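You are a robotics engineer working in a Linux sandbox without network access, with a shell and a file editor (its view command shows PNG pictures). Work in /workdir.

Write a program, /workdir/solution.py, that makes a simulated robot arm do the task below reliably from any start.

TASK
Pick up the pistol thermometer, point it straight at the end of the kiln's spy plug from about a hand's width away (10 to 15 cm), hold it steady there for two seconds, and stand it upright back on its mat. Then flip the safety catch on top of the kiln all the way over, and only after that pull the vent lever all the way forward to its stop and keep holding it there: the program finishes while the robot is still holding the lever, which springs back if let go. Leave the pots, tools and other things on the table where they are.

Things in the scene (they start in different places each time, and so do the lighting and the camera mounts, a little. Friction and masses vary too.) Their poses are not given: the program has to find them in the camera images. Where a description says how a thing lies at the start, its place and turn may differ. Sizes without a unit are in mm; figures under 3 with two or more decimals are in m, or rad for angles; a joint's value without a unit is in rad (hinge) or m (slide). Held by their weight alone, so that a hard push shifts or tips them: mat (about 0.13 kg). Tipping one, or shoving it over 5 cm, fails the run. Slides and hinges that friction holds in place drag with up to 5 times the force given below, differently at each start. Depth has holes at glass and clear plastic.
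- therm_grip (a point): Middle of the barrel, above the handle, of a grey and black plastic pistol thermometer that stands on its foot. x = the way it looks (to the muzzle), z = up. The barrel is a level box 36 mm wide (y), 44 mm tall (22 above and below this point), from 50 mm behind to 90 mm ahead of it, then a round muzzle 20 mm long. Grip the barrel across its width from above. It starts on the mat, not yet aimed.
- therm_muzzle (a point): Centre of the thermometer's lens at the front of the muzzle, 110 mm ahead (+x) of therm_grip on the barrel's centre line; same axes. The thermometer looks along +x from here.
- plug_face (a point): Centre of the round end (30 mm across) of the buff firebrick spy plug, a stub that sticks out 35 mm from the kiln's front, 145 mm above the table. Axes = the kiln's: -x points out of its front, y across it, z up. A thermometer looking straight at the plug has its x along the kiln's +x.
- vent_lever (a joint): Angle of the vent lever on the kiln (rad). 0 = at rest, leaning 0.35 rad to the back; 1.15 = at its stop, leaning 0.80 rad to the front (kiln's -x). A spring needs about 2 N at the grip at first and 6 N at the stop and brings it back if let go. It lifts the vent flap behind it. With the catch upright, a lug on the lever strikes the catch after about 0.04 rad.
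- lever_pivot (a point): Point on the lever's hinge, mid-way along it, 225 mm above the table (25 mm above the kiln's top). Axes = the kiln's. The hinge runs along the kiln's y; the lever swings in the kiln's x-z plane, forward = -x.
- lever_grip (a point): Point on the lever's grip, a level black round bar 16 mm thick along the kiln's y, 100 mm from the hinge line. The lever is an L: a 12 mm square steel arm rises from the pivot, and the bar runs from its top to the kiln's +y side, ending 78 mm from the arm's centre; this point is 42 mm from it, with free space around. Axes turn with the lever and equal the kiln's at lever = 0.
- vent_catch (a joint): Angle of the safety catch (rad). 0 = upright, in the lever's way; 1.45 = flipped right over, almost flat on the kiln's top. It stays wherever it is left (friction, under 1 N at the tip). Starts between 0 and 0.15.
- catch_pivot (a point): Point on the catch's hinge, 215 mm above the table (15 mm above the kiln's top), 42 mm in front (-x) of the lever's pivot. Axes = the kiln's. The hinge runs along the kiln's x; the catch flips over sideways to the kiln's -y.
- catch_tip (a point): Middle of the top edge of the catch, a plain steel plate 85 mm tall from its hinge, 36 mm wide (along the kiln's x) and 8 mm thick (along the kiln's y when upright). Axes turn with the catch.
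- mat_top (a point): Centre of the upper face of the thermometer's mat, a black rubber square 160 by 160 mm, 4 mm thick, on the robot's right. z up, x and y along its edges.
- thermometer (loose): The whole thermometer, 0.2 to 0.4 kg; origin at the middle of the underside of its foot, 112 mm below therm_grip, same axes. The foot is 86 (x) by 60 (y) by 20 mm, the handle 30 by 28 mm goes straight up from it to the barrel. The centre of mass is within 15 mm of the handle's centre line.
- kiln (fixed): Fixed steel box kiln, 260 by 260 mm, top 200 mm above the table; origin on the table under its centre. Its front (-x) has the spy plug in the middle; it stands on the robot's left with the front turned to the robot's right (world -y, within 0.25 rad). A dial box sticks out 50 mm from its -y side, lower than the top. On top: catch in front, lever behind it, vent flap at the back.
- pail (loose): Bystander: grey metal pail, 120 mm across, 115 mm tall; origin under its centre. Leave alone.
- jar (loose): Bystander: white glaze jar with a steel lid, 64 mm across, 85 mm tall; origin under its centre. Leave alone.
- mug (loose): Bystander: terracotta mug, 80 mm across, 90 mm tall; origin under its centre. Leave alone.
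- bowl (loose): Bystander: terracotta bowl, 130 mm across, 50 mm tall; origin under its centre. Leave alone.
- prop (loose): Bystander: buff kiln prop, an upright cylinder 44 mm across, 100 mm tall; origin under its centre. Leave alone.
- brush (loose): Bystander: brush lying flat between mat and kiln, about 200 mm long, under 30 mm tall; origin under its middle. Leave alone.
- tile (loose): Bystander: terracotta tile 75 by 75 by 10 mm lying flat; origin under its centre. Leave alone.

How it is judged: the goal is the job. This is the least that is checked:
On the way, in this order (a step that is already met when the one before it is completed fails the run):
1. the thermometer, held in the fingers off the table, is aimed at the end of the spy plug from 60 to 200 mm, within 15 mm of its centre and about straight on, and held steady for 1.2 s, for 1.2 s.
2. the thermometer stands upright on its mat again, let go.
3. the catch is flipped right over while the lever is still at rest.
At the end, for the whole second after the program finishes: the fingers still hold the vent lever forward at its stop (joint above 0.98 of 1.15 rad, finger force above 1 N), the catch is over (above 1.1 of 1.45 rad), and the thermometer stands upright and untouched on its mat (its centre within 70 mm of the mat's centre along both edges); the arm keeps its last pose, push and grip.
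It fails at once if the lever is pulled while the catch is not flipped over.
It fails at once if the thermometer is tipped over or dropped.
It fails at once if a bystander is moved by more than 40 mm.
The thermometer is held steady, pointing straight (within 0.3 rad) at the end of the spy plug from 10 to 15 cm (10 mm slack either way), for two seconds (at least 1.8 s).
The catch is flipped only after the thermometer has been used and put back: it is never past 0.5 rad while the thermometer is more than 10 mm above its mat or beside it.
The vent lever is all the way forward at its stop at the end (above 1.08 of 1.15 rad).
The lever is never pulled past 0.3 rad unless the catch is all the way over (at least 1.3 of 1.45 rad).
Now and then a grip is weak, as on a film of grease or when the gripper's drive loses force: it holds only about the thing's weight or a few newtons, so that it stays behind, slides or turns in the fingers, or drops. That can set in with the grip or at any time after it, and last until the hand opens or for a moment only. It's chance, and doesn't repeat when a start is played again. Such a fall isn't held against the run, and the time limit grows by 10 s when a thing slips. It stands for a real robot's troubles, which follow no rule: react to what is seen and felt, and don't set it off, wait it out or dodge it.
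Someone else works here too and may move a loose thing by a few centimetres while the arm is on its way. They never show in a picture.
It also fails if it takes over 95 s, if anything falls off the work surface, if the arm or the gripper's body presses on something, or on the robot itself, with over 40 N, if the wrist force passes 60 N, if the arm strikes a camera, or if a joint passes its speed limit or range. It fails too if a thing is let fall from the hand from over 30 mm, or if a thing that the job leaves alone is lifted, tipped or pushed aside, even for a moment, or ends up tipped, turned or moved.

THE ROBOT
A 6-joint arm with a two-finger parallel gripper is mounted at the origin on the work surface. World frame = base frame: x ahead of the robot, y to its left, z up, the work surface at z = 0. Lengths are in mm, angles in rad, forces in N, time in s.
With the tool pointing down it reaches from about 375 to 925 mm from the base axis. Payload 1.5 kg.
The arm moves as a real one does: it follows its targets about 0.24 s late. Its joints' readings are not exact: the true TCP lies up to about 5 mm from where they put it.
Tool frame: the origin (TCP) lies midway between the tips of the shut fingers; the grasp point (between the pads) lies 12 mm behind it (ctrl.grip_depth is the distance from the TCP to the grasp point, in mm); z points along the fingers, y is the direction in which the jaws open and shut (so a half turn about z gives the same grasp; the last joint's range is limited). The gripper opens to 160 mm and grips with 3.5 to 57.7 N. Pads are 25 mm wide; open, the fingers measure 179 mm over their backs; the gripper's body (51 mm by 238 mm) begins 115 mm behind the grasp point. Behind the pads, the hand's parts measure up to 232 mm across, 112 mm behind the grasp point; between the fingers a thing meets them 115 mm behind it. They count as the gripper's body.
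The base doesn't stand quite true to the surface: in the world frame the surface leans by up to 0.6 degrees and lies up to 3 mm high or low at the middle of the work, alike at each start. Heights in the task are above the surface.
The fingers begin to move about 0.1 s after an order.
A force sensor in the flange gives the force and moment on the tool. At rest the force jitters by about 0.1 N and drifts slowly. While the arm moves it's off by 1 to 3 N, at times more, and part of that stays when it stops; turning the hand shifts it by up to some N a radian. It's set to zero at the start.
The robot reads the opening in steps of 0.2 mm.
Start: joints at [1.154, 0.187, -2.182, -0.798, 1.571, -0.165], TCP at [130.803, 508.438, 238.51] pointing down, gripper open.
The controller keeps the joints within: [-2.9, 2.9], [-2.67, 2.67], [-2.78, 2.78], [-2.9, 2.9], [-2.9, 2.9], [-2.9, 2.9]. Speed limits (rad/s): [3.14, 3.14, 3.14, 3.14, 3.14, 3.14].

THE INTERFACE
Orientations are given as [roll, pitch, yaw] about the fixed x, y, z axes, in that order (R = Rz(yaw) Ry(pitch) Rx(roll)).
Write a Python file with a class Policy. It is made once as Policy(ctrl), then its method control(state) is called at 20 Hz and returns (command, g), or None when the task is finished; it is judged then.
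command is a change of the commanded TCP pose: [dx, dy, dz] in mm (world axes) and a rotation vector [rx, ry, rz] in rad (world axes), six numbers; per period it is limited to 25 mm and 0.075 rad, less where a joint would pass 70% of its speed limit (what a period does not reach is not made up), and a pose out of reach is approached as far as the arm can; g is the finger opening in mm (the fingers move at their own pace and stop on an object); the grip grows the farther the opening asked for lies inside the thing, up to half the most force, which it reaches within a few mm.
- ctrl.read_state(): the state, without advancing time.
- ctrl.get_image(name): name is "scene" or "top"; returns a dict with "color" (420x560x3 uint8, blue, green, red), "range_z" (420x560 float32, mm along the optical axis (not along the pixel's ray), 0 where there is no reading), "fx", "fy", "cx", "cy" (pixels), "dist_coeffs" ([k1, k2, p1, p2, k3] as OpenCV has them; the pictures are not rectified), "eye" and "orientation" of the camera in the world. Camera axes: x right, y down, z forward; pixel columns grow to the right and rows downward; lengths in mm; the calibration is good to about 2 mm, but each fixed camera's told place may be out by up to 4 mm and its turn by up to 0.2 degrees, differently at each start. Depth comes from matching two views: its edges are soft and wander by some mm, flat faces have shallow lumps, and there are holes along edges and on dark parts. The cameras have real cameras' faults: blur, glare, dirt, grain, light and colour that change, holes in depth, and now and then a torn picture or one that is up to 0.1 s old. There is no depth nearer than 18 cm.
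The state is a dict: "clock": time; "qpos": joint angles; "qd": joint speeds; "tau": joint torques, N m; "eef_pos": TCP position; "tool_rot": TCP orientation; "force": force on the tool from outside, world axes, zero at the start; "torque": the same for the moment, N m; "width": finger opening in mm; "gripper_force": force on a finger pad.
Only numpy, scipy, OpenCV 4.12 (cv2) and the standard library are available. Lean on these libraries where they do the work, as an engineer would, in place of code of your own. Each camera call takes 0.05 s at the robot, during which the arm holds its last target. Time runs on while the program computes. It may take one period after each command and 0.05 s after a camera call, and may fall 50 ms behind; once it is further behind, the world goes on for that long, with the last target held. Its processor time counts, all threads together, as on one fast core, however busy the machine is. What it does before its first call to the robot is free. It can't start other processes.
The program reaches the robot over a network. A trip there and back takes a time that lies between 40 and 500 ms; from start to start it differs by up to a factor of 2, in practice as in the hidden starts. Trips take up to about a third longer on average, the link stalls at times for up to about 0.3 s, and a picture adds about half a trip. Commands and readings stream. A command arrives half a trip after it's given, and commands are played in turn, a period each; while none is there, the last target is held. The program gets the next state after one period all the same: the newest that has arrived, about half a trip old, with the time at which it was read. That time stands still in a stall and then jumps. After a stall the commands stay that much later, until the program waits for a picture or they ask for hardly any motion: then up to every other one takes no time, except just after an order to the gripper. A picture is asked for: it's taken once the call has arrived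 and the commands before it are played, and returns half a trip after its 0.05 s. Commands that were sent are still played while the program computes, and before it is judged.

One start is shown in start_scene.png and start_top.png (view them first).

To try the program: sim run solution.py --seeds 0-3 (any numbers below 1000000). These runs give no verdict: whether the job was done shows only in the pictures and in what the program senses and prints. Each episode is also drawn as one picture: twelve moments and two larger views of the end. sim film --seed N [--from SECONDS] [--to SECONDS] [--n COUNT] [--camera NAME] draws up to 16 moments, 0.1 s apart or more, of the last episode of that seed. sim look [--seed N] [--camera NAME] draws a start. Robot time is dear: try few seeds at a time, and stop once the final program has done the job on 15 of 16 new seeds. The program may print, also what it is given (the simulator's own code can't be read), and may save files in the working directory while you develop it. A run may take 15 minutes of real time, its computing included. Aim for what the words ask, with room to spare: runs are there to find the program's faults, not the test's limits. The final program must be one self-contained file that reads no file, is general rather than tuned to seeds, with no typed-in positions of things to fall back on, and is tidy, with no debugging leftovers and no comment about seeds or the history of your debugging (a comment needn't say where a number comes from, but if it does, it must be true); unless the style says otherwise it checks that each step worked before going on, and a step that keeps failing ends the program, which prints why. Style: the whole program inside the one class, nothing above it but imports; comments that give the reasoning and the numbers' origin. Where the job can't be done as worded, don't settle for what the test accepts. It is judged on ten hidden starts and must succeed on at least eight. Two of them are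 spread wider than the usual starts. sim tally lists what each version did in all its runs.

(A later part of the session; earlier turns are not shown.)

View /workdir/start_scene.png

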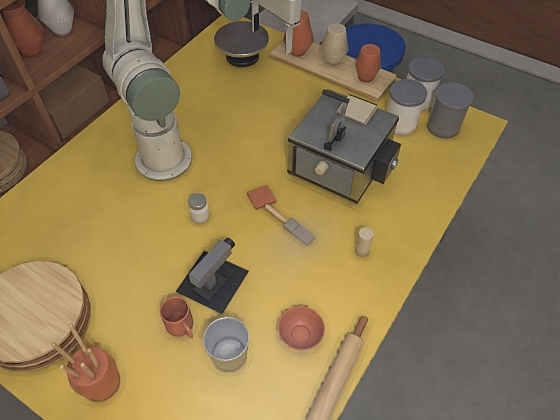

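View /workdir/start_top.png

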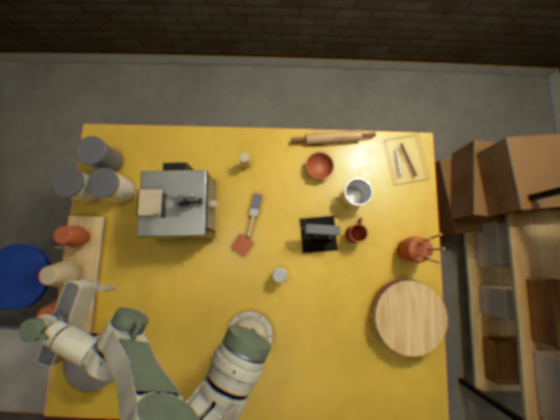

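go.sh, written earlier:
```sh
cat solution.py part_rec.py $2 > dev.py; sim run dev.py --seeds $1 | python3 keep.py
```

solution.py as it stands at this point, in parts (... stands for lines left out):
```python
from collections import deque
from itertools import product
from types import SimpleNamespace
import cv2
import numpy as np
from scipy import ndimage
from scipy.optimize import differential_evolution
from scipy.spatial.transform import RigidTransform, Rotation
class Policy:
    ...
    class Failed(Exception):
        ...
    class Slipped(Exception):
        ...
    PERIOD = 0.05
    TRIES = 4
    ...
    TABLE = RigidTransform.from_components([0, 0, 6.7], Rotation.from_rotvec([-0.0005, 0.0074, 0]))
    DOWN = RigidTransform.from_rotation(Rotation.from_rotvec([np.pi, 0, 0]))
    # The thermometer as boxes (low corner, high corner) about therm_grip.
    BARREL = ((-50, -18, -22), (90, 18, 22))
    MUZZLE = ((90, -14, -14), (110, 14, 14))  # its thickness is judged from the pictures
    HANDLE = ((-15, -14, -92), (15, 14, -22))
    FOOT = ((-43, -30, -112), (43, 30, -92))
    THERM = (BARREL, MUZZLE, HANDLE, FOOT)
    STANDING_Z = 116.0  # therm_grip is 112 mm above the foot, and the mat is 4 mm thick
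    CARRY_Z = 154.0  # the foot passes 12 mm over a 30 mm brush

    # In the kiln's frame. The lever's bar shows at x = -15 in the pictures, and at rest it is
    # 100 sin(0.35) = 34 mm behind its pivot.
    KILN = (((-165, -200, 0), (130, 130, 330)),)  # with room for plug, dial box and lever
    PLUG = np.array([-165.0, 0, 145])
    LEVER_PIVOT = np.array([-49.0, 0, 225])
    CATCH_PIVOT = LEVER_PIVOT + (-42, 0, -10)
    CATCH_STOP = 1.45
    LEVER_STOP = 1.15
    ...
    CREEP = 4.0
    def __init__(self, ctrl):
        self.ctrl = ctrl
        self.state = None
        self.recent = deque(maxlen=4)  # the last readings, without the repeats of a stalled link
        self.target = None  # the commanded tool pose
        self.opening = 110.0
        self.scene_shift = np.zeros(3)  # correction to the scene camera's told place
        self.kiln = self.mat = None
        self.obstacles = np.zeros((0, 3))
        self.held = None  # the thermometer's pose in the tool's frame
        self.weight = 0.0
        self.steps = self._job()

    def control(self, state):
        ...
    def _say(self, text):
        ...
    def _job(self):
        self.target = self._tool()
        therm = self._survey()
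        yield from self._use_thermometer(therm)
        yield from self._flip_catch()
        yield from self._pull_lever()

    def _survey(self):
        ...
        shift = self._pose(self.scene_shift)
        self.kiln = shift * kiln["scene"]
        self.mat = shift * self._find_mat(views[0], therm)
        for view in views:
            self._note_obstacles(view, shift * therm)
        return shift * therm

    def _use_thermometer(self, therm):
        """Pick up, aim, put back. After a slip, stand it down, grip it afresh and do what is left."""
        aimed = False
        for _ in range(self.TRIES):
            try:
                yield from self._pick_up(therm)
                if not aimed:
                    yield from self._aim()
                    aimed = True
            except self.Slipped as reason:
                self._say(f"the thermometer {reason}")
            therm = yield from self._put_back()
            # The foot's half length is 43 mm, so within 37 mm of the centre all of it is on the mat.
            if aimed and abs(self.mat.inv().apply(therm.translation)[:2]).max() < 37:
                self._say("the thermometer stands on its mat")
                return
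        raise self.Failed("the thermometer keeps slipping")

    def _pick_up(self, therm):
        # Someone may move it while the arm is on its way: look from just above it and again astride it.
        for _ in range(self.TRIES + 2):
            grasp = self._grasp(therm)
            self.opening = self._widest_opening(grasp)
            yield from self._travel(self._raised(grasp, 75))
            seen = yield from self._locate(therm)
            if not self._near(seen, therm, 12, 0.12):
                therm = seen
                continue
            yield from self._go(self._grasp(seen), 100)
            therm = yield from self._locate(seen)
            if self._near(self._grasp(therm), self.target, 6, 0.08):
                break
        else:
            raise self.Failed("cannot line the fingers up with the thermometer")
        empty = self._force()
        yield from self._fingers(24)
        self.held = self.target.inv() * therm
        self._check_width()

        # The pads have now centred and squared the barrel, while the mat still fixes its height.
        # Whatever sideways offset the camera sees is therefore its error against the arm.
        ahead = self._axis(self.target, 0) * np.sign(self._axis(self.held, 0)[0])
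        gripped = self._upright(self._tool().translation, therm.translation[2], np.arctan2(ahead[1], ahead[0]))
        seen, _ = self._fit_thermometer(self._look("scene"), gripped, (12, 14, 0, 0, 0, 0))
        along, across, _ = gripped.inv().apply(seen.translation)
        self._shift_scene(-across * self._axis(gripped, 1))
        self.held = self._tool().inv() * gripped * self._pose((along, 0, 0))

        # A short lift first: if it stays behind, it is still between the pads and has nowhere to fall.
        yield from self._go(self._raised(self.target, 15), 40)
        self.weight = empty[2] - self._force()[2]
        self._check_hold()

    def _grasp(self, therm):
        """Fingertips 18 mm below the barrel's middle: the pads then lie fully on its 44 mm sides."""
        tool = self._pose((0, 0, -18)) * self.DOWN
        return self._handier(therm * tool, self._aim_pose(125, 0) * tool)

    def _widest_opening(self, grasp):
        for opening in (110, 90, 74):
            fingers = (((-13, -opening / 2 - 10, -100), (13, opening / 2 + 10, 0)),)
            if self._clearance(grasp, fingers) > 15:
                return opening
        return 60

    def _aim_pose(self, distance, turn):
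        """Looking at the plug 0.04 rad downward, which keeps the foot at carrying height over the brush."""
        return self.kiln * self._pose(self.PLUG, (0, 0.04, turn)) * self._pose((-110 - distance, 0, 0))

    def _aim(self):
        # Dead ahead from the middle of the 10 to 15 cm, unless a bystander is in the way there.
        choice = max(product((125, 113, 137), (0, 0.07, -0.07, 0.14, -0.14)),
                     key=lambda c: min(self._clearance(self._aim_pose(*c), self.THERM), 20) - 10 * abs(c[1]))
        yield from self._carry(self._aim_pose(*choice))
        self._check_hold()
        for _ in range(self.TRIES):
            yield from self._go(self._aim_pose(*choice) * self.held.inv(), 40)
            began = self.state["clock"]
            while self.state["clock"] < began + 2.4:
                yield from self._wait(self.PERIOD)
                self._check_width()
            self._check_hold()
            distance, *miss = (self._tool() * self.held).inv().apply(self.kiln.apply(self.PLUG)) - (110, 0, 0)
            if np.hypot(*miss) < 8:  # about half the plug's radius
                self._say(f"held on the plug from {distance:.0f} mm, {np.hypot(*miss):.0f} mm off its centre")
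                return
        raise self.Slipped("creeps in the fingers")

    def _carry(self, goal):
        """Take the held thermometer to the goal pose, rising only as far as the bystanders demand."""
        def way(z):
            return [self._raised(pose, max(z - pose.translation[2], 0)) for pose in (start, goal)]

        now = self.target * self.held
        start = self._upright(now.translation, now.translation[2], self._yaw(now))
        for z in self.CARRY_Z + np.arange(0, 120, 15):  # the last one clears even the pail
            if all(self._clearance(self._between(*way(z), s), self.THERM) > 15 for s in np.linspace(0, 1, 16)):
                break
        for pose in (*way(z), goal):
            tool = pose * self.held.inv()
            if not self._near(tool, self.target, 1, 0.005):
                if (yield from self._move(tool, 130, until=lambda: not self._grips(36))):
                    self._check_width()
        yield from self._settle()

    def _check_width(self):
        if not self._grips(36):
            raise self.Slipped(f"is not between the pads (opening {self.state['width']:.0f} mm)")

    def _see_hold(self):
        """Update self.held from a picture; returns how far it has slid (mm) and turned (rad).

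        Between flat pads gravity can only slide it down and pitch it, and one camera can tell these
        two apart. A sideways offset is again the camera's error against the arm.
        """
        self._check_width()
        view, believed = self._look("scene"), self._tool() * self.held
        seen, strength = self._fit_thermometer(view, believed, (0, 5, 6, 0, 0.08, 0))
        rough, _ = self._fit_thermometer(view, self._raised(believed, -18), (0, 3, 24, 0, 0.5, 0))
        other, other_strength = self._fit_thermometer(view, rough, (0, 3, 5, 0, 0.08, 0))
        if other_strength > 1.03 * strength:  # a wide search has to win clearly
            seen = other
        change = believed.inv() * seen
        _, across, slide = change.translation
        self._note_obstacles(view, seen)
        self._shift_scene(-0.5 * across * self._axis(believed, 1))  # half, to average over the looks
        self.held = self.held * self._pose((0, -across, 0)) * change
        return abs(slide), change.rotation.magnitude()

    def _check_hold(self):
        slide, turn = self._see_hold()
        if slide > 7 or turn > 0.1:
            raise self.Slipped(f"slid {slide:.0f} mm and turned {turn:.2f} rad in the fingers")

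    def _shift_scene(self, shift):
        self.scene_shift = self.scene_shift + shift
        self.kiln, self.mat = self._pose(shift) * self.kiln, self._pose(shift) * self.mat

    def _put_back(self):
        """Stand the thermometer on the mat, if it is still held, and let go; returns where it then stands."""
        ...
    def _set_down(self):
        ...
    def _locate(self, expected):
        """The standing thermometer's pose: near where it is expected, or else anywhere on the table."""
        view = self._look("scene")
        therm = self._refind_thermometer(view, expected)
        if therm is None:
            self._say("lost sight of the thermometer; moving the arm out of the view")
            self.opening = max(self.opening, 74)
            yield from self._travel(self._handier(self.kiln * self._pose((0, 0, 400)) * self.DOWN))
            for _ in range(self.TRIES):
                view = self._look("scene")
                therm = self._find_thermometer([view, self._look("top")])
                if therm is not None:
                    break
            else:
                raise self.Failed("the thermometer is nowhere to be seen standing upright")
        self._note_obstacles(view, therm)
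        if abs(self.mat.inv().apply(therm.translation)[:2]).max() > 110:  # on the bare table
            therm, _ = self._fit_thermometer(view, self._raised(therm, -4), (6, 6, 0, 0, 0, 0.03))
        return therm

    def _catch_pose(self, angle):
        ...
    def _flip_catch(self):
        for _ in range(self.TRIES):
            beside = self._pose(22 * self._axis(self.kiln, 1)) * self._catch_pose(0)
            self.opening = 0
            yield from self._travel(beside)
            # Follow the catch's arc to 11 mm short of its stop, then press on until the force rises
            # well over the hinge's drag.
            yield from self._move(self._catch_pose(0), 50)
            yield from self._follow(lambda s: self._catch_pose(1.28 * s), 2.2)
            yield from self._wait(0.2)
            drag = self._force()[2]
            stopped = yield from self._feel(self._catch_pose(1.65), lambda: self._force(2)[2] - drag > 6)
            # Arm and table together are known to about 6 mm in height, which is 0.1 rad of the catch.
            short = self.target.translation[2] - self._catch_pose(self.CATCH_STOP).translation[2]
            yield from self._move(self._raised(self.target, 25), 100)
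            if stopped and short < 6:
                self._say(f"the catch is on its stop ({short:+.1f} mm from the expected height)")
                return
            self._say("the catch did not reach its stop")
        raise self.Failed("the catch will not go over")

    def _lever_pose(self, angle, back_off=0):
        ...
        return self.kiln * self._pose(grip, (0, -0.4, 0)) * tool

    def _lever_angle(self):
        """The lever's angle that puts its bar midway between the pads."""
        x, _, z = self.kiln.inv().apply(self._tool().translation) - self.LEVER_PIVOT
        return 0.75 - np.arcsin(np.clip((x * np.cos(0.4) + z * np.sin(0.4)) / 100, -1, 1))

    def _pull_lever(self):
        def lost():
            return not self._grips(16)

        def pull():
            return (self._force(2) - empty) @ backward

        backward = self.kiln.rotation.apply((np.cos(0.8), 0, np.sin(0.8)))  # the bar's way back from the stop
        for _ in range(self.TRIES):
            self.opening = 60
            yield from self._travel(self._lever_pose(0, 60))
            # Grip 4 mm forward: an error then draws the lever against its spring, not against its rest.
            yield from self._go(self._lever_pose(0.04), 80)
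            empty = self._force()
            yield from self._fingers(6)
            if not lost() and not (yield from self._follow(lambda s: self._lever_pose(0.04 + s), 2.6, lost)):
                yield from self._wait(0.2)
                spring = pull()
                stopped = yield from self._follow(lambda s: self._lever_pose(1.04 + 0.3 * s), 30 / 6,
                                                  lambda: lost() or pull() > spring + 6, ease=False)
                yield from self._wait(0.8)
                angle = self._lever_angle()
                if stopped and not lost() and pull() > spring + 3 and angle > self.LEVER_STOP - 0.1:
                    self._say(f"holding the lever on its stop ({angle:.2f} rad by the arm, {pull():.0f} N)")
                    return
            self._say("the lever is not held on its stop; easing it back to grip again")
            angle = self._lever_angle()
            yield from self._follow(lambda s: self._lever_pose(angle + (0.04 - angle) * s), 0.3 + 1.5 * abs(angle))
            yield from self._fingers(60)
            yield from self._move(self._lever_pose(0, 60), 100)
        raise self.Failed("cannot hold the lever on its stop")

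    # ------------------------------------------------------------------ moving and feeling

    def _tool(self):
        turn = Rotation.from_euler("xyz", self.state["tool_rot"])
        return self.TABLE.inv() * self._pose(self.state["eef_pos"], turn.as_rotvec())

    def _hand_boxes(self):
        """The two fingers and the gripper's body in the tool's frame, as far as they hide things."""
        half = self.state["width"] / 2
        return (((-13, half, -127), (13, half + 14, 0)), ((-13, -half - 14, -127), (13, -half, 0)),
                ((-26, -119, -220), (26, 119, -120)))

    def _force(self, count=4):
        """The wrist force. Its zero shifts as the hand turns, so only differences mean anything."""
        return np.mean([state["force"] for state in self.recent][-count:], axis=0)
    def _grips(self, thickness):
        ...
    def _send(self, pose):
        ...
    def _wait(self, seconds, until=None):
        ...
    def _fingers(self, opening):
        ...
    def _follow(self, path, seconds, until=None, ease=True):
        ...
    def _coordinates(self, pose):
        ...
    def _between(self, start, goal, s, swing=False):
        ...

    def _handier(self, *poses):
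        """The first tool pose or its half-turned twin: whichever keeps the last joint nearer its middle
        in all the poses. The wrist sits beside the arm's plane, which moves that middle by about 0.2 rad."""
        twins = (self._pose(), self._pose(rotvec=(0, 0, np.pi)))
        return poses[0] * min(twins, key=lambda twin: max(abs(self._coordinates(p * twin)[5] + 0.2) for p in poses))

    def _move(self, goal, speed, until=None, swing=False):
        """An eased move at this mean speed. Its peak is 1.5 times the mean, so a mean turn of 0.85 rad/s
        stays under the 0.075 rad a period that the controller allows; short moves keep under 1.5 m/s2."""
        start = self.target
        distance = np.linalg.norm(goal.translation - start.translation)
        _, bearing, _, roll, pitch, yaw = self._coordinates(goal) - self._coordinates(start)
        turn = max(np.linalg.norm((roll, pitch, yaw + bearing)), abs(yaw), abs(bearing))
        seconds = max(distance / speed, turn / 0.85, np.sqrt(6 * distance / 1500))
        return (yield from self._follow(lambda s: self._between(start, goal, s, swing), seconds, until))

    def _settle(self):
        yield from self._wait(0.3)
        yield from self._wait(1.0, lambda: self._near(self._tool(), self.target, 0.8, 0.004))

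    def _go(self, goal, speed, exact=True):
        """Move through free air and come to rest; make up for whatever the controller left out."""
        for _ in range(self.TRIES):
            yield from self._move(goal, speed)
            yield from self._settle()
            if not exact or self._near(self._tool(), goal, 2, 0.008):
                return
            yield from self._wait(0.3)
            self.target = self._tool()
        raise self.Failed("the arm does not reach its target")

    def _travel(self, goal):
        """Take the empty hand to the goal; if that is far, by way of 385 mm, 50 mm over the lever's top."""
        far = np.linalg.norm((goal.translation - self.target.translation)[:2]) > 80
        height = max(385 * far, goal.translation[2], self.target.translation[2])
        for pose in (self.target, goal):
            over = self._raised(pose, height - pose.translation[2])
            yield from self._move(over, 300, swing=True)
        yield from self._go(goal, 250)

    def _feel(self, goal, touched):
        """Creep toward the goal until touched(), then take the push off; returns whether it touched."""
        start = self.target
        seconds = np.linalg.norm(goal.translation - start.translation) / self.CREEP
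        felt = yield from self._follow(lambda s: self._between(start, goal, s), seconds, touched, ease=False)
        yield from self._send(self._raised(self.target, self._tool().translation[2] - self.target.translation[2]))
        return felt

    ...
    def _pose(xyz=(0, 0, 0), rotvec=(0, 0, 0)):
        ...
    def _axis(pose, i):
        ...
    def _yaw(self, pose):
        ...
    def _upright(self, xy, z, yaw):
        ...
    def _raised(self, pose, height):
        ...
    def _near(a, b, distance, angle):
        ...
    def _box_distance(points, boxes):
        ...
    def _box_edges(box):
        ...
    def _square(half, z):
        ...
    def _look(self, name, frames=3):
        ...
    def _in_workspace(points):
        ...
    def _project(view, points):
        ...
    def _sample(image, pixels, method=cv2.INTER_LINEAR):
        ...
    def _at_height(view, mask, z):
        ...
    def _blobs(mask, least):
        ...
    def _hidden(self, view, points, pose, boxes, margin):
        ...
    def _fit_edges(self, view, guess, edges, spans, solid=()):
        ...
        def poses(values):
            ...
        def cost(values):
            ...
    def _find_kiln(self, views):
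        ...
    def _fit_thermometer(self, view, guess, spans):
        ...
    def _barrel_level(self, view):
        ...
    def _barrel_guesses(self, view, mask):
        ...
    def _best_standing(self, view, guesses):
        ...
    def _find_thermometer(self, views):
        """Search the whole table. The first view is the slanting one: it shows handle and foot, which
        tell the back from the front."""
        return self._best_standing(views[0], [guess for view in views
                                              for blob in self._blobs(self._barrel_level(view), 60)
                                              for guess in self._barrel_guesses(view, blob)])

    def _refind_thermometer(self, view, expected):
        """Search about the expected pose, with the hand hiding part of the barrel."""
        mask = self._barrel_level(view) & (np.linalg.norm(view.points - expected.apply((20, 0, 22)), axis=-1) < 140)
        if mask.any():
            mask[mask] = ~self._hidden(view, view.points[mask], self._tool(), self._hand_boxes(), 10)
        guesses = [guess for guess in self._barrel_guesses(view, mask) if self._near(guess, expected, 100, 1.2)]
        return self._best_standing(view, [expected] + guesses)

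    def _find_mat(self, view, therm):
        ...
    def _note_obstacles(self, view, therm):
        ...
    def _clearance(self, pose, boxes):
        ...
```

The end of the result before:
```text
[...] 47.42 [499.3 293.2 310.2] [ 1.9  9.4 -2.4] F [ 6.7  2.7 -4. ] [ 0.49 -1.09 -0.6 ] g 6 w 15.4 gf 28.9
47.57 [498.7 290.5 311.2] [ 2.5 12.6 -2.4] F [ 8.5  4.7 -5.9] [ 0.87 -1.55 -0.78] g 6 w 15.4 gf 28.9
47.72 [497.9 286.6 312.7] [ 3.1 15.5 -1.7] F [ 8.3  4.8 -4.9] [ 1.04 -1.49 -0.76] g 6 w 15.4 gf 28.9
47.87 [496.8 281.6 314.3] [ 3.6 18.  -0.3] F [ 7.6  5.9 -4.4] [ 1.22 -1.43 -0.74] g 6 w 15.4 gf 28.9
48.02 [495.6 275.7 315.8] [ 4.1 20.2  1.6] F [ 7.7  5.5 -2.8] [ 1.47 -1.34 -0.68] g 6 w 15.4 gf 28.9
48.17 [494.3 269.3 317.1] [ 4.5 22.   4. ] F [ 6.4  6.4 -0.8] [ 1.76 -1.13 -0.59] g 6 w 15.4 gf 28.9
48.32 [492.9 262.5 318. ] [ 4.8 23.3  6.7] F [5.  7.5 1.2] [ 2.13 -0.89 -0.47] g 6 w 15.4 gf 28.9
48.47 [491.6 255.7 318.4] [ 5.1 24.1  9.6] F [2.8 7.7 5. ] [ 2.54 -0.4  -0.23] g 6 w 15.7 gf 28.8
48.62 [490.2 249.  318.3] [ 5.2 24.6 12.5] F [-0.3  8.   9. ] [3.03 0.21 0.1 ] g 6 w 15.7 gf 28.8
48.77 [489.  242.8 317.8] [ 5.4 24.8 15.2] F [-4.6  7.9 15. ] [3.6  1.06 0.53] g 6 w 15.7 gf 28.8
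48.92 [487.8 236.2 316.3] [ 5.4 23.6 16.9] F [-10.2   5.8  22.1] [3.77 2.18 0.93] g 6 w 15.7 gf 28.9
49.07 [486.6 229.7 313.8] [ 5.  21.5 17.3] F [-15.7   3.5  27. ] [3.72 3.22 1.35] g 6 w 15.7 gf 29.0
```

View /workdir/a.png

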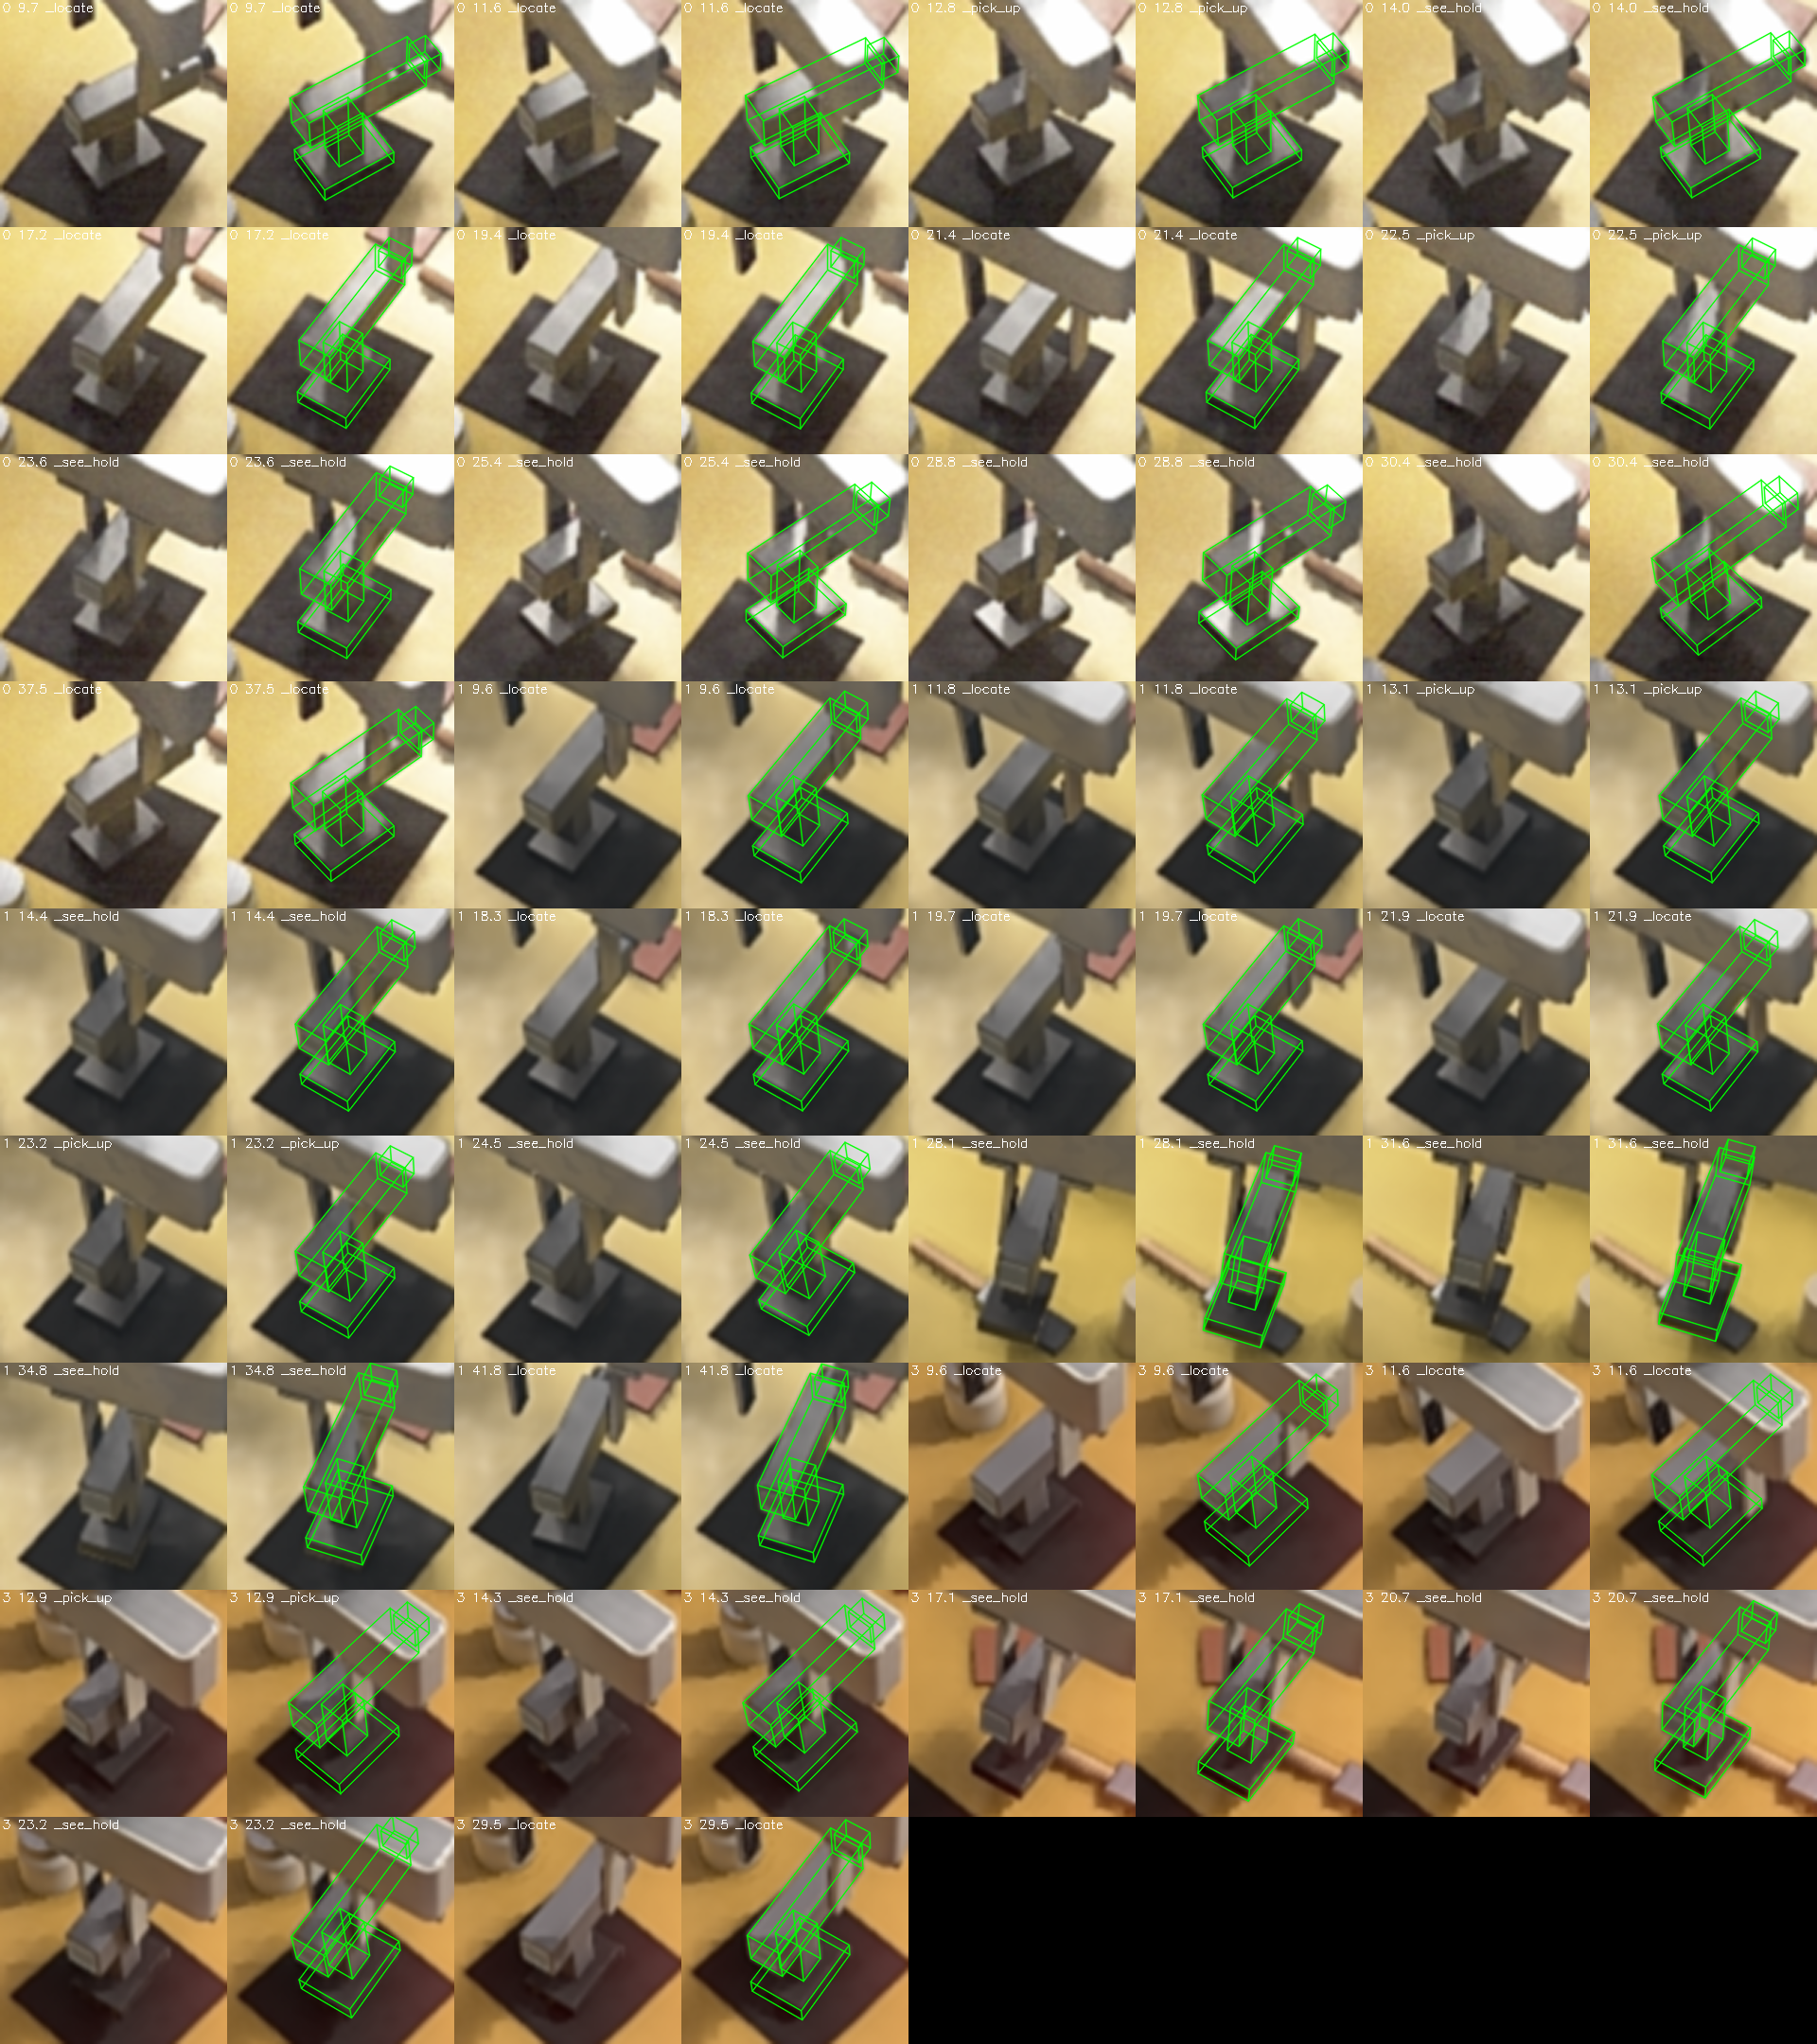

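```bash
cd /workdir; cat > ed.py <<'E'
import re
def load(): return open('solution.py').read()
def method(s,name,new):
    a=s.index('    def %s('%name); m=re.search(r'\n\n(    def |    @|    # ---)',s[a:]); b=a+m.start()+1 if m else len(s)
    return s[:a]+new.strip('\n')+'\n'+s[b:] if new else s[:a]+s[b+1:]
def rep(s,a,b):
    assert s.count(a)==1,(s.count(a),a); return s.replace(a,b)
def save(s): open('solution.py','w').write(s)
E
python3 - <<'E'
from ed import *
s=load()
s=rep(s,"CARRY_Z = 154.0  # the foot passes 12 mm","CARRY_Z = 150.0  # the foot passes 8 mm")
s=rep(s,"        self.weight = 0.0\n","        self.squeeze = 0.0  # the pad force it is held with\n")
s=rep(s,"    # In the kiln's frame.","""    # The tool in the thermometer's frame. The fingertips reach the barrel's underside, so the pads lie
    # fully on its sides. Leaning 0.4 rad toward the muzzle stops the hand hiding the barrel from the camera.
    GRASP = RigidTransform.from_components([-4, 0, -21], Rotation.from_rotvec([0, 0.4, 0])) * DOWN

    # In the kiln's frame.""")
s=method(s,'_use_thermometer','''
    def _use_thermometer(self, therm):
        """Pick up, aim, put back. After a slip, stand it down, grip it afresh and do what is left."""
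        aimed = False
        for _ in range(self.TRIES + 1):
            try:
                yield from self._pick_up(therm)
                if not aimed:
                    yield from self._aim()
                    aimed = True
                yield from self._set_on_mat()
            except self.Slipped as reason:
                self._say(f"slip: {reason}")
                yield from self._bring_to_rest()
            therm = yield from self._let_go()
            # The foot's half length is 43 mm, so within 37 mm of the centre it is well on the mat.
            if aimed and self._off_centre(therm) < 37:
                self._say("the thermometer stands on its mat")
                return
        raise self.Failed("the thermometer keeps slipping")

    def _off_centre(self, therm):
        return abs(self.mat.inv().apply(therm.translation)[:2]).max()
''')
s=method(s,'_pick_up','''
    def _pick_up(self, therm):
        # Someone may move it while the arm is on its way: look from just above it and again astride it.
        for _ in range(self.TRIES + 2):
            grasp = self._grasp(therm)
            self.opening = self._widest_opening(grasp)
            yield from self._travel(self._raised(grasp, 75))
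            seen = yield from self._locate(therm)
            if not self._near(self._raised(self._grasp(seen), 75), self.target, 12, 0.12):
                therm = seen
                continue
            yield from self._go(self._grasp(seen), 150)
            therm = yield from self._locate(seen)
            if self._near(self._grasp(therm), self.target, 6, 0.08):
                break
        else:
            raise self.Failed("cannot line the fingers up with the thermometer")
        self.held = self.target.inv() * seen
        yield from self._fingers(24)
        self.squeeze = self.state["gripper_force"]
        self._check_feel()

        # The pads have now centred and squared the barrel, while the mat still fixes its height.
        # Whatever sideways offset the camera sees is therefore its error against the arm.
        gripped = self._tool() * self.held
        seen, _ = self._fit_thermometer(self._look("scene"), gripped, (4, 14, 0, 0, 0, 0))
        along, across, _ = gripped.inv().apply(seen.translation)
        self._shift_scene(-across * self._axis(gripped, 1))
        self.held = self.held * self._pose((along, 0, 0))

        # Check the grip straight above where it stood, before taking it anywhere.
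        yield from self._carry(self._upright(gripped.translation, self.CARRY_Z, self._yaw(gripped)))
        self._check_hold()
''')
s=method(s,'_grasp','''
    def _grasp(self, therm):
        return self._handier(therm * self.GRASP, self._aim_pose(125, 0) * self.GRASP)
''')
s=s.replace("plug 0.04 rad downward","plug 0.02 rad downward").replace("(0, 0.04, turn)","(0, 0.02, turn)")
s=method(s,'_aim','''
    def _aim(self):
        # Dead ahead from the middle of the 10 to 15 cm, unless a bystander is in the way there.
        choice = max(product((125, 113, 137), (0, 0.07, -0.07, 0.14, -0.14)),
                     key=lambda c: min(self._clearance(self._aim_pose(*c), self.THERM), 20) - 10 * abs(c[1]))
        yield from self._carry(self._aim_pose(*choice))
        self._check_hold()
        for _ in range(self.TRIES):
            yield from self._go(self._aim_pose(*choice) * self.held.inv(), 40)
            began = self.state["clock"]
            while self.state["clock"] < began + 2.2:
                yield from self._wait(self.PERIOD)
                self._check_feel()
            self._check_hold()
            distance, *miss = (self._tool() * self.held).inv().apply(self.kiln.apply(self.PLUG)) - (110, 0, 0)
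            if np.hypot(*miss) < 5:  # a third of the plug's radius
                self._say(f"held on the plug for 2 s from {distance:.0f} mm")
                return
        raise self.Failed("cannot keep the thermometer on the plug")
''')
s=rep(s,'''                if (yield from self._move(tool, 130, until=lambda: not self._grips(36))):
                    self._check_width()
''','''                # At 80 mm/s the arm stops within 30 mm, too little to drag it over if it slides to the table.
                yield from self._move(tool, 80, until=self._check_feel)
''')
s=method(s,'_check_width','''
    def _check_feel(self):
        if not self._grips(36):
            raise self.Slipped("the thermometer has left the pads")
        # A sound grip's pad force was seen to stay within 0.3 N.
        if all(state["gripper_force"] < self.squeeze - 1 for state in list(self.recent)[-2:]):
            raise self.Slipped(f"the grip fell from {self.squeeze:.0f} to {self.state['gripper_force']:.0f} N")
''')
s=method(s,'_see_hold','''
    def _see_slip(self):
        """Whether a picture shows the thermometer elsewhere than self.held has it; if so, update that.

        Between flat pads gravity can only slide it down and pitch it, and one camera can tell these
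        two apart. A sound grip is more exact than the camera, so it is trusted unless a moved pose
        fits clearly better. A sideways offset is again the camera's error against the arm.
        """
        view, believed = self._look("scene"), self._tool() * self.held
        kept, kept_strength = self._fit_thermometer(view, believed, (2, 5, 0, 0, 0, 0))
        rough, _ = self._fit_thermometer(view, self._raised(believed, -20), (3, 3, 24, 0, 0.5, 0))
        moved, strength = max((self._fit_thermometer(view, guess, (2, 2, 8, 0, 0.12, 0)) for guess in (kept, rough)),
                              key=lambda fit: fit[1])
        slipped = strength > 1.05 * kept_strength and not self._near(moved, kept, 5, 0.04)
        if slipped:
            self.held = self._tool().inv() * moved
        else:
            across = believed.inv().apply(kept.translation)[1]
            self._shift_scene(-0.6 * across * self._axis(believed, 1))  # in part, to average over the looks
        self._note_obstacles(view, moved)
        return slipped
''')
s=method(s,'_check_hold','''
    def _check_hold(self):
        self._check_feel()
        if self._see_slip():
            raise self.Slipped("the thermometer has moved in the fingers")
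''')
s=method(s,'_put_back','''
    def _set_on_mat(self):
        yaw = self._yaw(self.target * self.held)
        spots = [self._upright(self.mat.translation, self.STANDING_Z, yaw + turn)
                 for turn in (0, 0.3, -0.3, 0.6, -0.6)]  # the muzzle overhangs the mat and needs room
        spot = max(spots, key=lambda pose: min(self._clearance(pose, self.THERM), 20))
        yield from self._carry(self._raised(spot, self.CARRY_Z - self.STANDING_Z))
        self._see_slip()
        yield from self._move(self._raised(spot, 7) * self.held.inv(), 60)
        yield from self._settle()
        if not (yield from self._touch_down(22)):
            raise self.Slipped("the thermometer gives way instead of pressing on the mat")

    def _touch_down(self, depth):
        """Lower by up to this depth until something takes the weight (2 to 4 N); returns whether it did."""
        hanging = self._force()[2]
        return (yield from self._feel(self._raised(self.target, -depth), lambda: self._force(2)[2] - hanging > 2.5))

    def _bring_to_rest(self):
        """After a slip: if it has slid down onto something, leave it there; if it still hangs, take it to the mat."""
        for _ in range(self.TRIES):
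            yield from self._settle()
            if not self._grips(36):
                return
            self._see_slip()
            low = (self.target * self.held).translation[2] < self.STANDING_Z + 6
            if (yield from self._touch_down(10 if low else 4)) or low or not self._grips(36):
                return
            self.squeeze = self.state["gripper_force"]
            try:
                yield from self._set_on_mat()
                return
            except self.Slipped as reason:
                self._say(f"slip: {reason}")
        raise self.Failed("cannot set the thermometer down")

    def _let_go(self):
        """Open and lift the hand off; returns where the thermometer is then seen to stand."""
        left = self._tool() * self.held
        yield from self._fingers(min(self._widest_opening(self.target), 90))
        yield from self._go(self._raised(self.target, 75), 150)
        return (yield from self._locate(self._upright(left.translation, self.STANDING_Z, self._yaw(left))))
''')
s=method(s,'_set_down','')
s=rep(s,"if abs(self.mat.inv().apply(therm.translation)[:2]).max() > 110:","if self._off_centre(therm) > 110:")
s=method(s,'_follow','''
    def _follow(self, path, seconds, until=None, ramp=0.35):
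        """Command path(s) for s from 0 to 1, at a rate of 1 / seconds between ramps of this length.
        Returns whether `until` cut it short."""
        ramp_steps, steps = int(ramp / self.PERIOD) + 1, int(seconds / self.PERIOD) + 1
        rate = np.convolve(np.ones(steps), np.ones(ramp_steps))
        before = self._force()
        for s in np.cumsum(rate) / rate.sum():
            if until and until():
                return True
            # No planned contact comes near this, nor does the shift of the sensor's zero in a turn.
            if np.linalg.norm(self._force(2) - before) > 35:
                yield from self._send(self._tool())
                raise self.Failed("the hand ran into something")
            yield from self._send(path(s))
        return False
''')
s=method(s,'_move','''
    def _move(self, goal, speed, until=None, swing=False):
        """Move at this speed, turning at up to 1.25 rad/s, under the 1.5 that the controller allows."""
        start = self.target
        if self._near(start, goal, 0.1, 0.001):
            return False
        _, bearing, _, roll, pitch, yaw = self._coordinates(goal) - self._coordinates(start)
        turn = max(np.linalg.norm((roll, pitch, yaw + bearing)), abs(yaw), abs(bearing))
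        seconds = max(np.linalg.norm(goal.translation - start.translation) / speed, turn / 1.25)
        return (yield from self._follow(lambda s: self._between(start, goal, s, swing), seconds, until))
''')
s=s.replace("touched, ease=False","touched, ramp=0").replace("self._move(over, 300,","self._move(over, 400,").replace("self._go(goal, 250)","self._go(goal, 300)")
s=s.replace("def _go(self, goal, speed, exact=True)","def _go(self, goal, speed)").replace("if not exact or self._near","if self._near")
s=s.replace("self._catch_pose(1.28 * s), 2.2)","self._catch_pose(1.28 * s), 1.8)")
s=method(s,'_pull_lever','''
    def _pull_lever(self):
        def lost():
            return not self._grips(16)

        def pull():
            return (self._force(2) - empty) @ backward

        backward = self.kiln.rotation.apply((np.cos(0.8), 0, np.sin(0.8)))  # the bar's way back from the stop
        for _ in range(self.TRIES):
            self.opening = 60
            yield from self._travel(self._lever_pose(0, 60))
            # Close 4 mm forward: an error then draws the lever against its spring, not against its rest.
            yield from self._go(self._lever_pose(0.04), 120)
            empty = self._force()
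            # Half a mm of play lets the bar turn; squeezed, its friction was measured to add 25 N.
            yield from self._fingers(16.5)
            yield from self._follow(lambda s: self._lever_pose(0.04 + s), 2.2, lost)
            yield from self._wait(0.3)
            spring = pull()
            # Creep from 11 mm short of the stop to at most 19 mm past it.
            stopped = spring > 2 and (yield from self._follow(
                lambda s: self._lever_pose(1.04 + 0.3 * s), 30 / self.CREEP, lambda: lost() or pull() > spring + 4, 0))
            if stopped and not lost():
                # Squeeze, and trim the push to 7 N more than the spring's. Only the stop can resist that.
                self.opening = 6
                for _ in range(30):
                    trim = np.clip(0.01 * (pull() - spring - 7), -0.15, 0.15)  # mm a period
                    yield from self._send(self._pose(trim * backward) * self.target)
                angle = self._lever_angle()
                firm = not lost() and self.state["gripper_force"] > 10
                if firm and pull() > spring + 3 and angle > self.LEVER_STOP - 0.12:
                    self._say(f"holding the lever on its stop ({angle:.2f} rad by the arm, {pull():.0f} N)")
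                    return
            self._say("the lever is not held on its stop; easing it back to grip again")
            angle, self.opening = self._lever_angle(), 16.5
            yield from self._move(self._lever_pose(angle - 0.02), 40)
            yield from self._follow(lambda s: self._lever_pose((1 - s) * (angle - 0.02) + 0.04 * s), 1.5)
            yield from self._fingers(60)
            yield from self._move(self._lever_pose(0, 60), 150)
        raise self.Failed("cannot hold the lever on its stop")
''')
save(s)
r=open('part_rec.py').read()
a=r.index('    def _see_hold'); b=r.index('    def _refind')
r=r[:a]+'''    def _see_slip(s):
        b = s._tool() * s.held; r = super()._see_slip(); F = s.rec['looks'][-1]['fits']
        k = RigidTransform.from_matrix(F[0][0]); m = max(F[2:], key=lambda f: f[1]); c = k.inv() * RigidTransform.from_matrix(m[0])
        s._say('  hold %s kept %s free %s pitch %.3f gain %.3f shift %s g %.1f' % (r, (b.inv() * k).translation[:2].round(1), c.translation.round(1), c.rotation.as_rotvec()[1], m[1] / max(F[0][1], .01), s.scene_shift[:2].round(1), s.state['gripper_force'])); return r
'''+r[b:]
open('part_rec.py','w').write(r)
E
bash go.sh 0-7
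```

```text
seed 0: ran (53.85 s, 2.44 s of it while the program computed)
  peaks (forces smoothed over 0.04 s; joint_speed as a share of its limit): {'wrist_N': 15.09, 'joint_speed': 0.43}
  printed:
      8.8 s:   refind [-0.1  0.3  0. ] 0.006
     10.7 s:   refind [-0.5 -0.4  0. ] -0.001
     13.6 s:   hold False kept [0.1 0. ] free [ 1.7  3.9 -5.5] pitch -0.044 gain 1.025 shift [ 3.4 -3.1] g 28.6
     15.2 s:   hold False kept [ 0.9 -0.2] free [-0.6  0.8 -1.6] pitch -0.023 gain 1.019 shift [ 3.3 -3. ] g 28.6
     18.5 s:   hold False kept [ 0.2 -0. ] free [-1.4 -0.7  0.6] pitch -0.020 gain 1.012 shift [ 3.3 -3. ] g 28.6
     18.5 s: held on the plug for 2 s from 125 mm
     20.8 s:   hold False kept [ 0.1 -0.3] free [ 0.6  2.  -4.1] pitch -0.018 gain 1.015 shift [ 3.1 -3. ] g 28.6
     26.6 s:   refind [-0.2 -1.9  0. ] 0.005
     26.6 s: the thermometer stands on its mat
     37.2 s: the catch is on its stop (+0.5 mm from the expected height)
     51.8 s: holding the lever on its stop (1.18 rad by the arm, 12 N)
seed 1: ran (61.1 s, 2.46 s of it while the program computed)
  peaks (forces smoothed over 0.04 s; joint_speed as a share of its limit): {'wrist_N': 15.74, 'joint_speed': 0.52}
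  printed:
      8.8 s:   refind [-0.3 -0.2  0. ] -0.007
     11.0 s:   refind [0.3 0.  0. ] -0.002
     14.3 s:   hold False kept [0.8 0.1] free [-0.   1.5 -3.6] pitch -0.027 gain 1.017 shift [-3.1  2.5] g 28.7
     18.9 s:   hold False kept [-0.9 -0.1] free [ 4.7  0.9 -9.3] pitch -0.026 gain 1.027 shift [-3.2  2.5] g 28.7
     22.4 s:   hold False kept [-1.2  0.3] free [ 5.   1.3 -9.6] pitch -0.026 gain 1.021 shift [-3.   2.5] g 28.7
     22.4 s: held on the plug for 2 s from 125 mm
     27.3 s:   hold False kept [0.6 0.3] free [-0.6  0.4 -1.9] pitch -0.051 gain 1.018 shift [-2.8  2.6] g 28.7
     33.6 s:   refind [ 0.4 -1.   0. ] 0.010
     33.6 s: the thermometer stands on its mat
     44.7 s: the catch is on its stop (+0.5 mm from the expected height)
     58.8 s: holding the lever on its stop (1.17 rad by the arm, 14 N)
seed 2: ran (60.59 s, 2.12 s of it while the program computed)
  peaks (forces smoothed over 0.04 s; joint_speed as a share of its limit): {'wrist_N': 14.92, 'joint_speed': 0.4}
  printed:
      8.9 s:   refind [-0.4  0.3  0. ] 0.005
     10.9 s:   refind [-0.2 -0.1  0. ] 0.004
     13.9 s:   hold False kept [0.2 0.4] free [-0.7 -4.2  8.7] pitch 0.006 gain 1.019 shift [ 5.8 -2.4] g 28.5
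     18.4 s:   hold False kept [-0.1  0.9] free [ 0.3  0.8 -1.6] pitch -0.009 gain 0.995 shift [ 6.4 -2.5] g 28.5
     21.8 s:   hold False kept [-0.7  0.2] free [-1.7 -1.6  3.1] pitch -0.008 gain 1.002 shift [ 6.5 -2.5] g 28.5
     21.8 s: held on the plug for 2 s from 125 mm
     26.5 s:   hold False kept [-0.1 -1.3] free [-2.5 -3.5  7.4] pitch -0.014 gain 1.016 shift [ 5.8 -2.4] g 28.5
     32.5 s:   refind [ 1.4 -1.8  0. ] 0.004
     32.5 s: the thermometer stands on its mat
     43.6 s: the catch is on its stop (+0.3 mm from the expected height)
     58.5 s: holding the lever on its stop (1.19 rad by the arm, 13 N)
seed 3: ran (58.42 s, 2.64 s of it while the program computed)
  peaks (forces smoothed over 0.04 s; joint_speed as a share of its limit): {'wrist_N': 16.42, 'joint_speed': 0.42}
  printed:
      9.0 s:   refind [-0.3  0.4  0. ] -0.021
     11.2 s:   refind [-0.2 -0.3  0. ] 0.003
     14.3 s:   hold False kept [0.9 0. ] free [ 0.4  1.9 -4.2] pitch -0.026 gain 1.025 shift [0.4 1. ] g 28.8
     17.8 s:   hold False kept [0.7 0.9] free [ 3.7  2.  -6. ] pitch 0.004 gain 1.000 shift [0.9 1. ] g 28.8
     21.3 s:   hold False kept [0.5 0.3] free [ 4.5  2.3 -7.1] pitch 0.012 gain 1.003 shift [1.1 1. ] g 28.8
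     21.3 s: held on the plug for 2 s from 125 mm
     25.0 s:   hold False kept [-0.5 -1.1] free [ 1.9  2.9 -5.9] pitch -0.056 gain 1.024 shift [0.4 1. ] g 28.8
     31.2 s:   refind [-0.  -0.2  0. ] 0.011
     31.2 s: the thermometer stands on its mat
     42.4 s: the catch is on its stop (+0.3 mm from the expected height)
     56.2 s: holding the lever on its stop (1.14 rad by the arm, 13 N)
seed 4: ran (58.48 s, 2.31 s of it while the program computed)
  peaks (forces smoothed over 0.04 s; joint_speed as a share of its limit): {'wrist_N': 13.73, 'joint_speed': 0.4}
  printed:
      8.8 s:   refind [0. 0. 0.] 0.000
     10.9 s:   refind [0.1 0.1 0. ] 0.001
     14.1 s:   hold False kept [0.3 1.9] free [ 1.7  1.2 -3.7] pitch 0.008 gain 0.999 shift [ 6.6 -0.8] g 28.7
     17.8 s:   hold False kept [0.  1.5] free [ 0.4  0.6 -1.1] pitch -0.000 gain 1.002 shift [ 7.5 -1. ] g 28.7
     21.3 s:   hold False kept [0.2 0.2] free [-2.2 -1.8  3.9] pitch -0.009 gain 1.003 shift [ 7.6 -1. ] g 28.7
     21.3 s: held on the plug for 2 s from 125 mm
     25.3 s:   hold False kept [-0.5 -1.5] free [-0.1 -0.7  1.3] pitch 0.009 gain 1.017 shift [ 6.7 -0.8] g 28.7
     31.3 s:   refind [-0.4 -1.3  0. ] 0.001
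     31.3 s: the thermometer stands on its mat
     42.3 s: the catch is on its stop (+0.6 mm from the expected height)
     56.2 s: holding the lever on its stop (1.16 rad by the arm, 12 N)
seed 5: ran (58.58 s, 2.73 s of it while the program computed)
  peaks (forces smoothed over 0.04 s; joint_speed as a share of its limit): {'wrist_N': 14.0, 'joint_speed': 0.4}
  printed:
      9.1 s:   refind [0.6 0.  0. ] -0.004
     11.1 s:   refind [-0.5 -0.1  0. ] -0.013
     14.0 s:   hold False kept [-0.6  0.1] free [ 0.1  0.5 -1.1] pitch -0.026 gain 1.016 shift [2.2 0.8] g 28.7
     17.8 s:   hold False kept [-2.   1.9] free [-1.  -0.9  1.1] pitch -0.009 gain 1.000 shift [3.3 0.7] g 28.7
     21.2 s:   hold False kept [-1.9  0.8] free [-1.  -1.6  4.6] pitch 0.016 gain 1.001 shift [3.8 0.6] g 28.7
     21.2 s: held on the plug for 2 s from 125 mm
     25.8 s:   hold False kept [-0.7 -2.5] free [-1.3 -0.   0.4] pitch -0.016 gain 1.022 shift [2.4 0.8] g 28.7
     31.8 s:   refind [-0.9 -2.   0. ] 0.012
     31.8 s: the thermometer stands on its mat
     43.0 s: the catch is on its stop (+0.4 mm from the expected height)
     56.6 s: holding the lever on its stop (1.13 rad by the arm, 12 N)
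seed 6: ran (55.07 s, 2.62 s of it while the program computed)
  peaks (forces smoothed over 0.04 s; joint_speed as a share of its limit): {'wrist_N': 15.44, 'joint_speed': 0.41}
  printed:
      8.7 s:   refind [-0.  -0.5  0. ] -0.012
     10.7 s:   refind [ 0.4 -0.2  0. ] -0.006
     13.6 s:   hold False kept [ 0.5 -0.8] free [ 1.1  0.4 -1.7] pitch 0.000 gain 1.007 shift [3.2 1.3] g 28.7
     16.3 s:   hold False kept [0.4 0.1] free [-0.5 -0.7  1.3] pitch 0.006 gain 0.995 shift [3.2 1.3] g 28.7
     19.8 s:   hold False kept [-0.2  0.3] free [-0.9 -1.   2.6] pitch 0.006 gain 0.997 shift [3.4 1.2] g 28.7
     19.8 s: held on the plug for 2 s from 125 mm
     22.4 s:   hold False kept [-0.8  0.3] free [0. 0. 0.] pitch 0.000 gain 1.003 shift [3.6 1.2] g 28.7
     28.3 s:   refind [-0.5 -0.9  0. ] -0.000
     28.3 s: the thermometer stands on its mat
     39.2 s: the catch is on its stop (+0.3 mm from the expected height)
     52.9 s: holding the lever on its stop (1.16 rad by the arm, 12 N)
seed 7: ran (57.89 s, 2.28 s of it while the program computed)
  peaks (forces smoothed over 0.04 s; joint_speed as a share of its limit): {'wrist_N': 13.73, 'joint_speed': 0.4}
  printed:
      8.6 s:   refind [0.3 0.1 0. ] -0.003
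     10.7 s:   refind [0.2 0.3 0. ] 0.009
     13.8 s:   hold False kept [ 0.4 -0.4] free [-1.9 -1.4  3.6] pitch -0.004 gain 1.010 shift [ 1.9 -1.4] g 28.7
     17.2 s:   hold False kept [0.8 1. ] free [ 1.  1. -2.] pitch -0.001 gain 1.000 shift [ 2.5 -1.5] g 28.7
     20.7 s:   hold False kept [-0.1  0.4] free [ 1.5  1.5 -3.4] pitch -0.007 gain 1.002 shift [ 2.7 -1.5] g 28.7
     20.7 s: held on the plug for 2 s from 125 mm
     24.6 s:   hold False kept [-0.5 -1.4] free [-2.4 -2.4  5.8] pitch -0.002 gain 1.005 shift [ 1.9 -1.4] g 28.7
     30.6 s:   refind [ 0.5 -0.7  0. ] 0.013
     30.6 s: the thermometer stands on its mat
     41.7 s: the catch is on its stop (+0.6 mm from the expected height)
     55.7 s: holding the lever on its stop (1.16 rad by the arm, 12 N)
seed 0 drawn, picture: /workdir/pics/film_26_0.png
seed 1 drawn, picture: /workdir/pics/film_26_1.png
seed 2 drawn, picture: /workdir/pics/film_26_2.png
seed 3 drawn, picture: /workdir/pics/film_26_3.png
seed 4 drawn, picture: /workdir/pics/film_26_4.png
seed 5 drawn, picture: /workdir/pics/film_26_5.png
seed 6 drawn, picture: /workdir/pics/film_26_6.png
seed 7 drawn, picture: /workdir/pics/film_26_7.png
8 run
```

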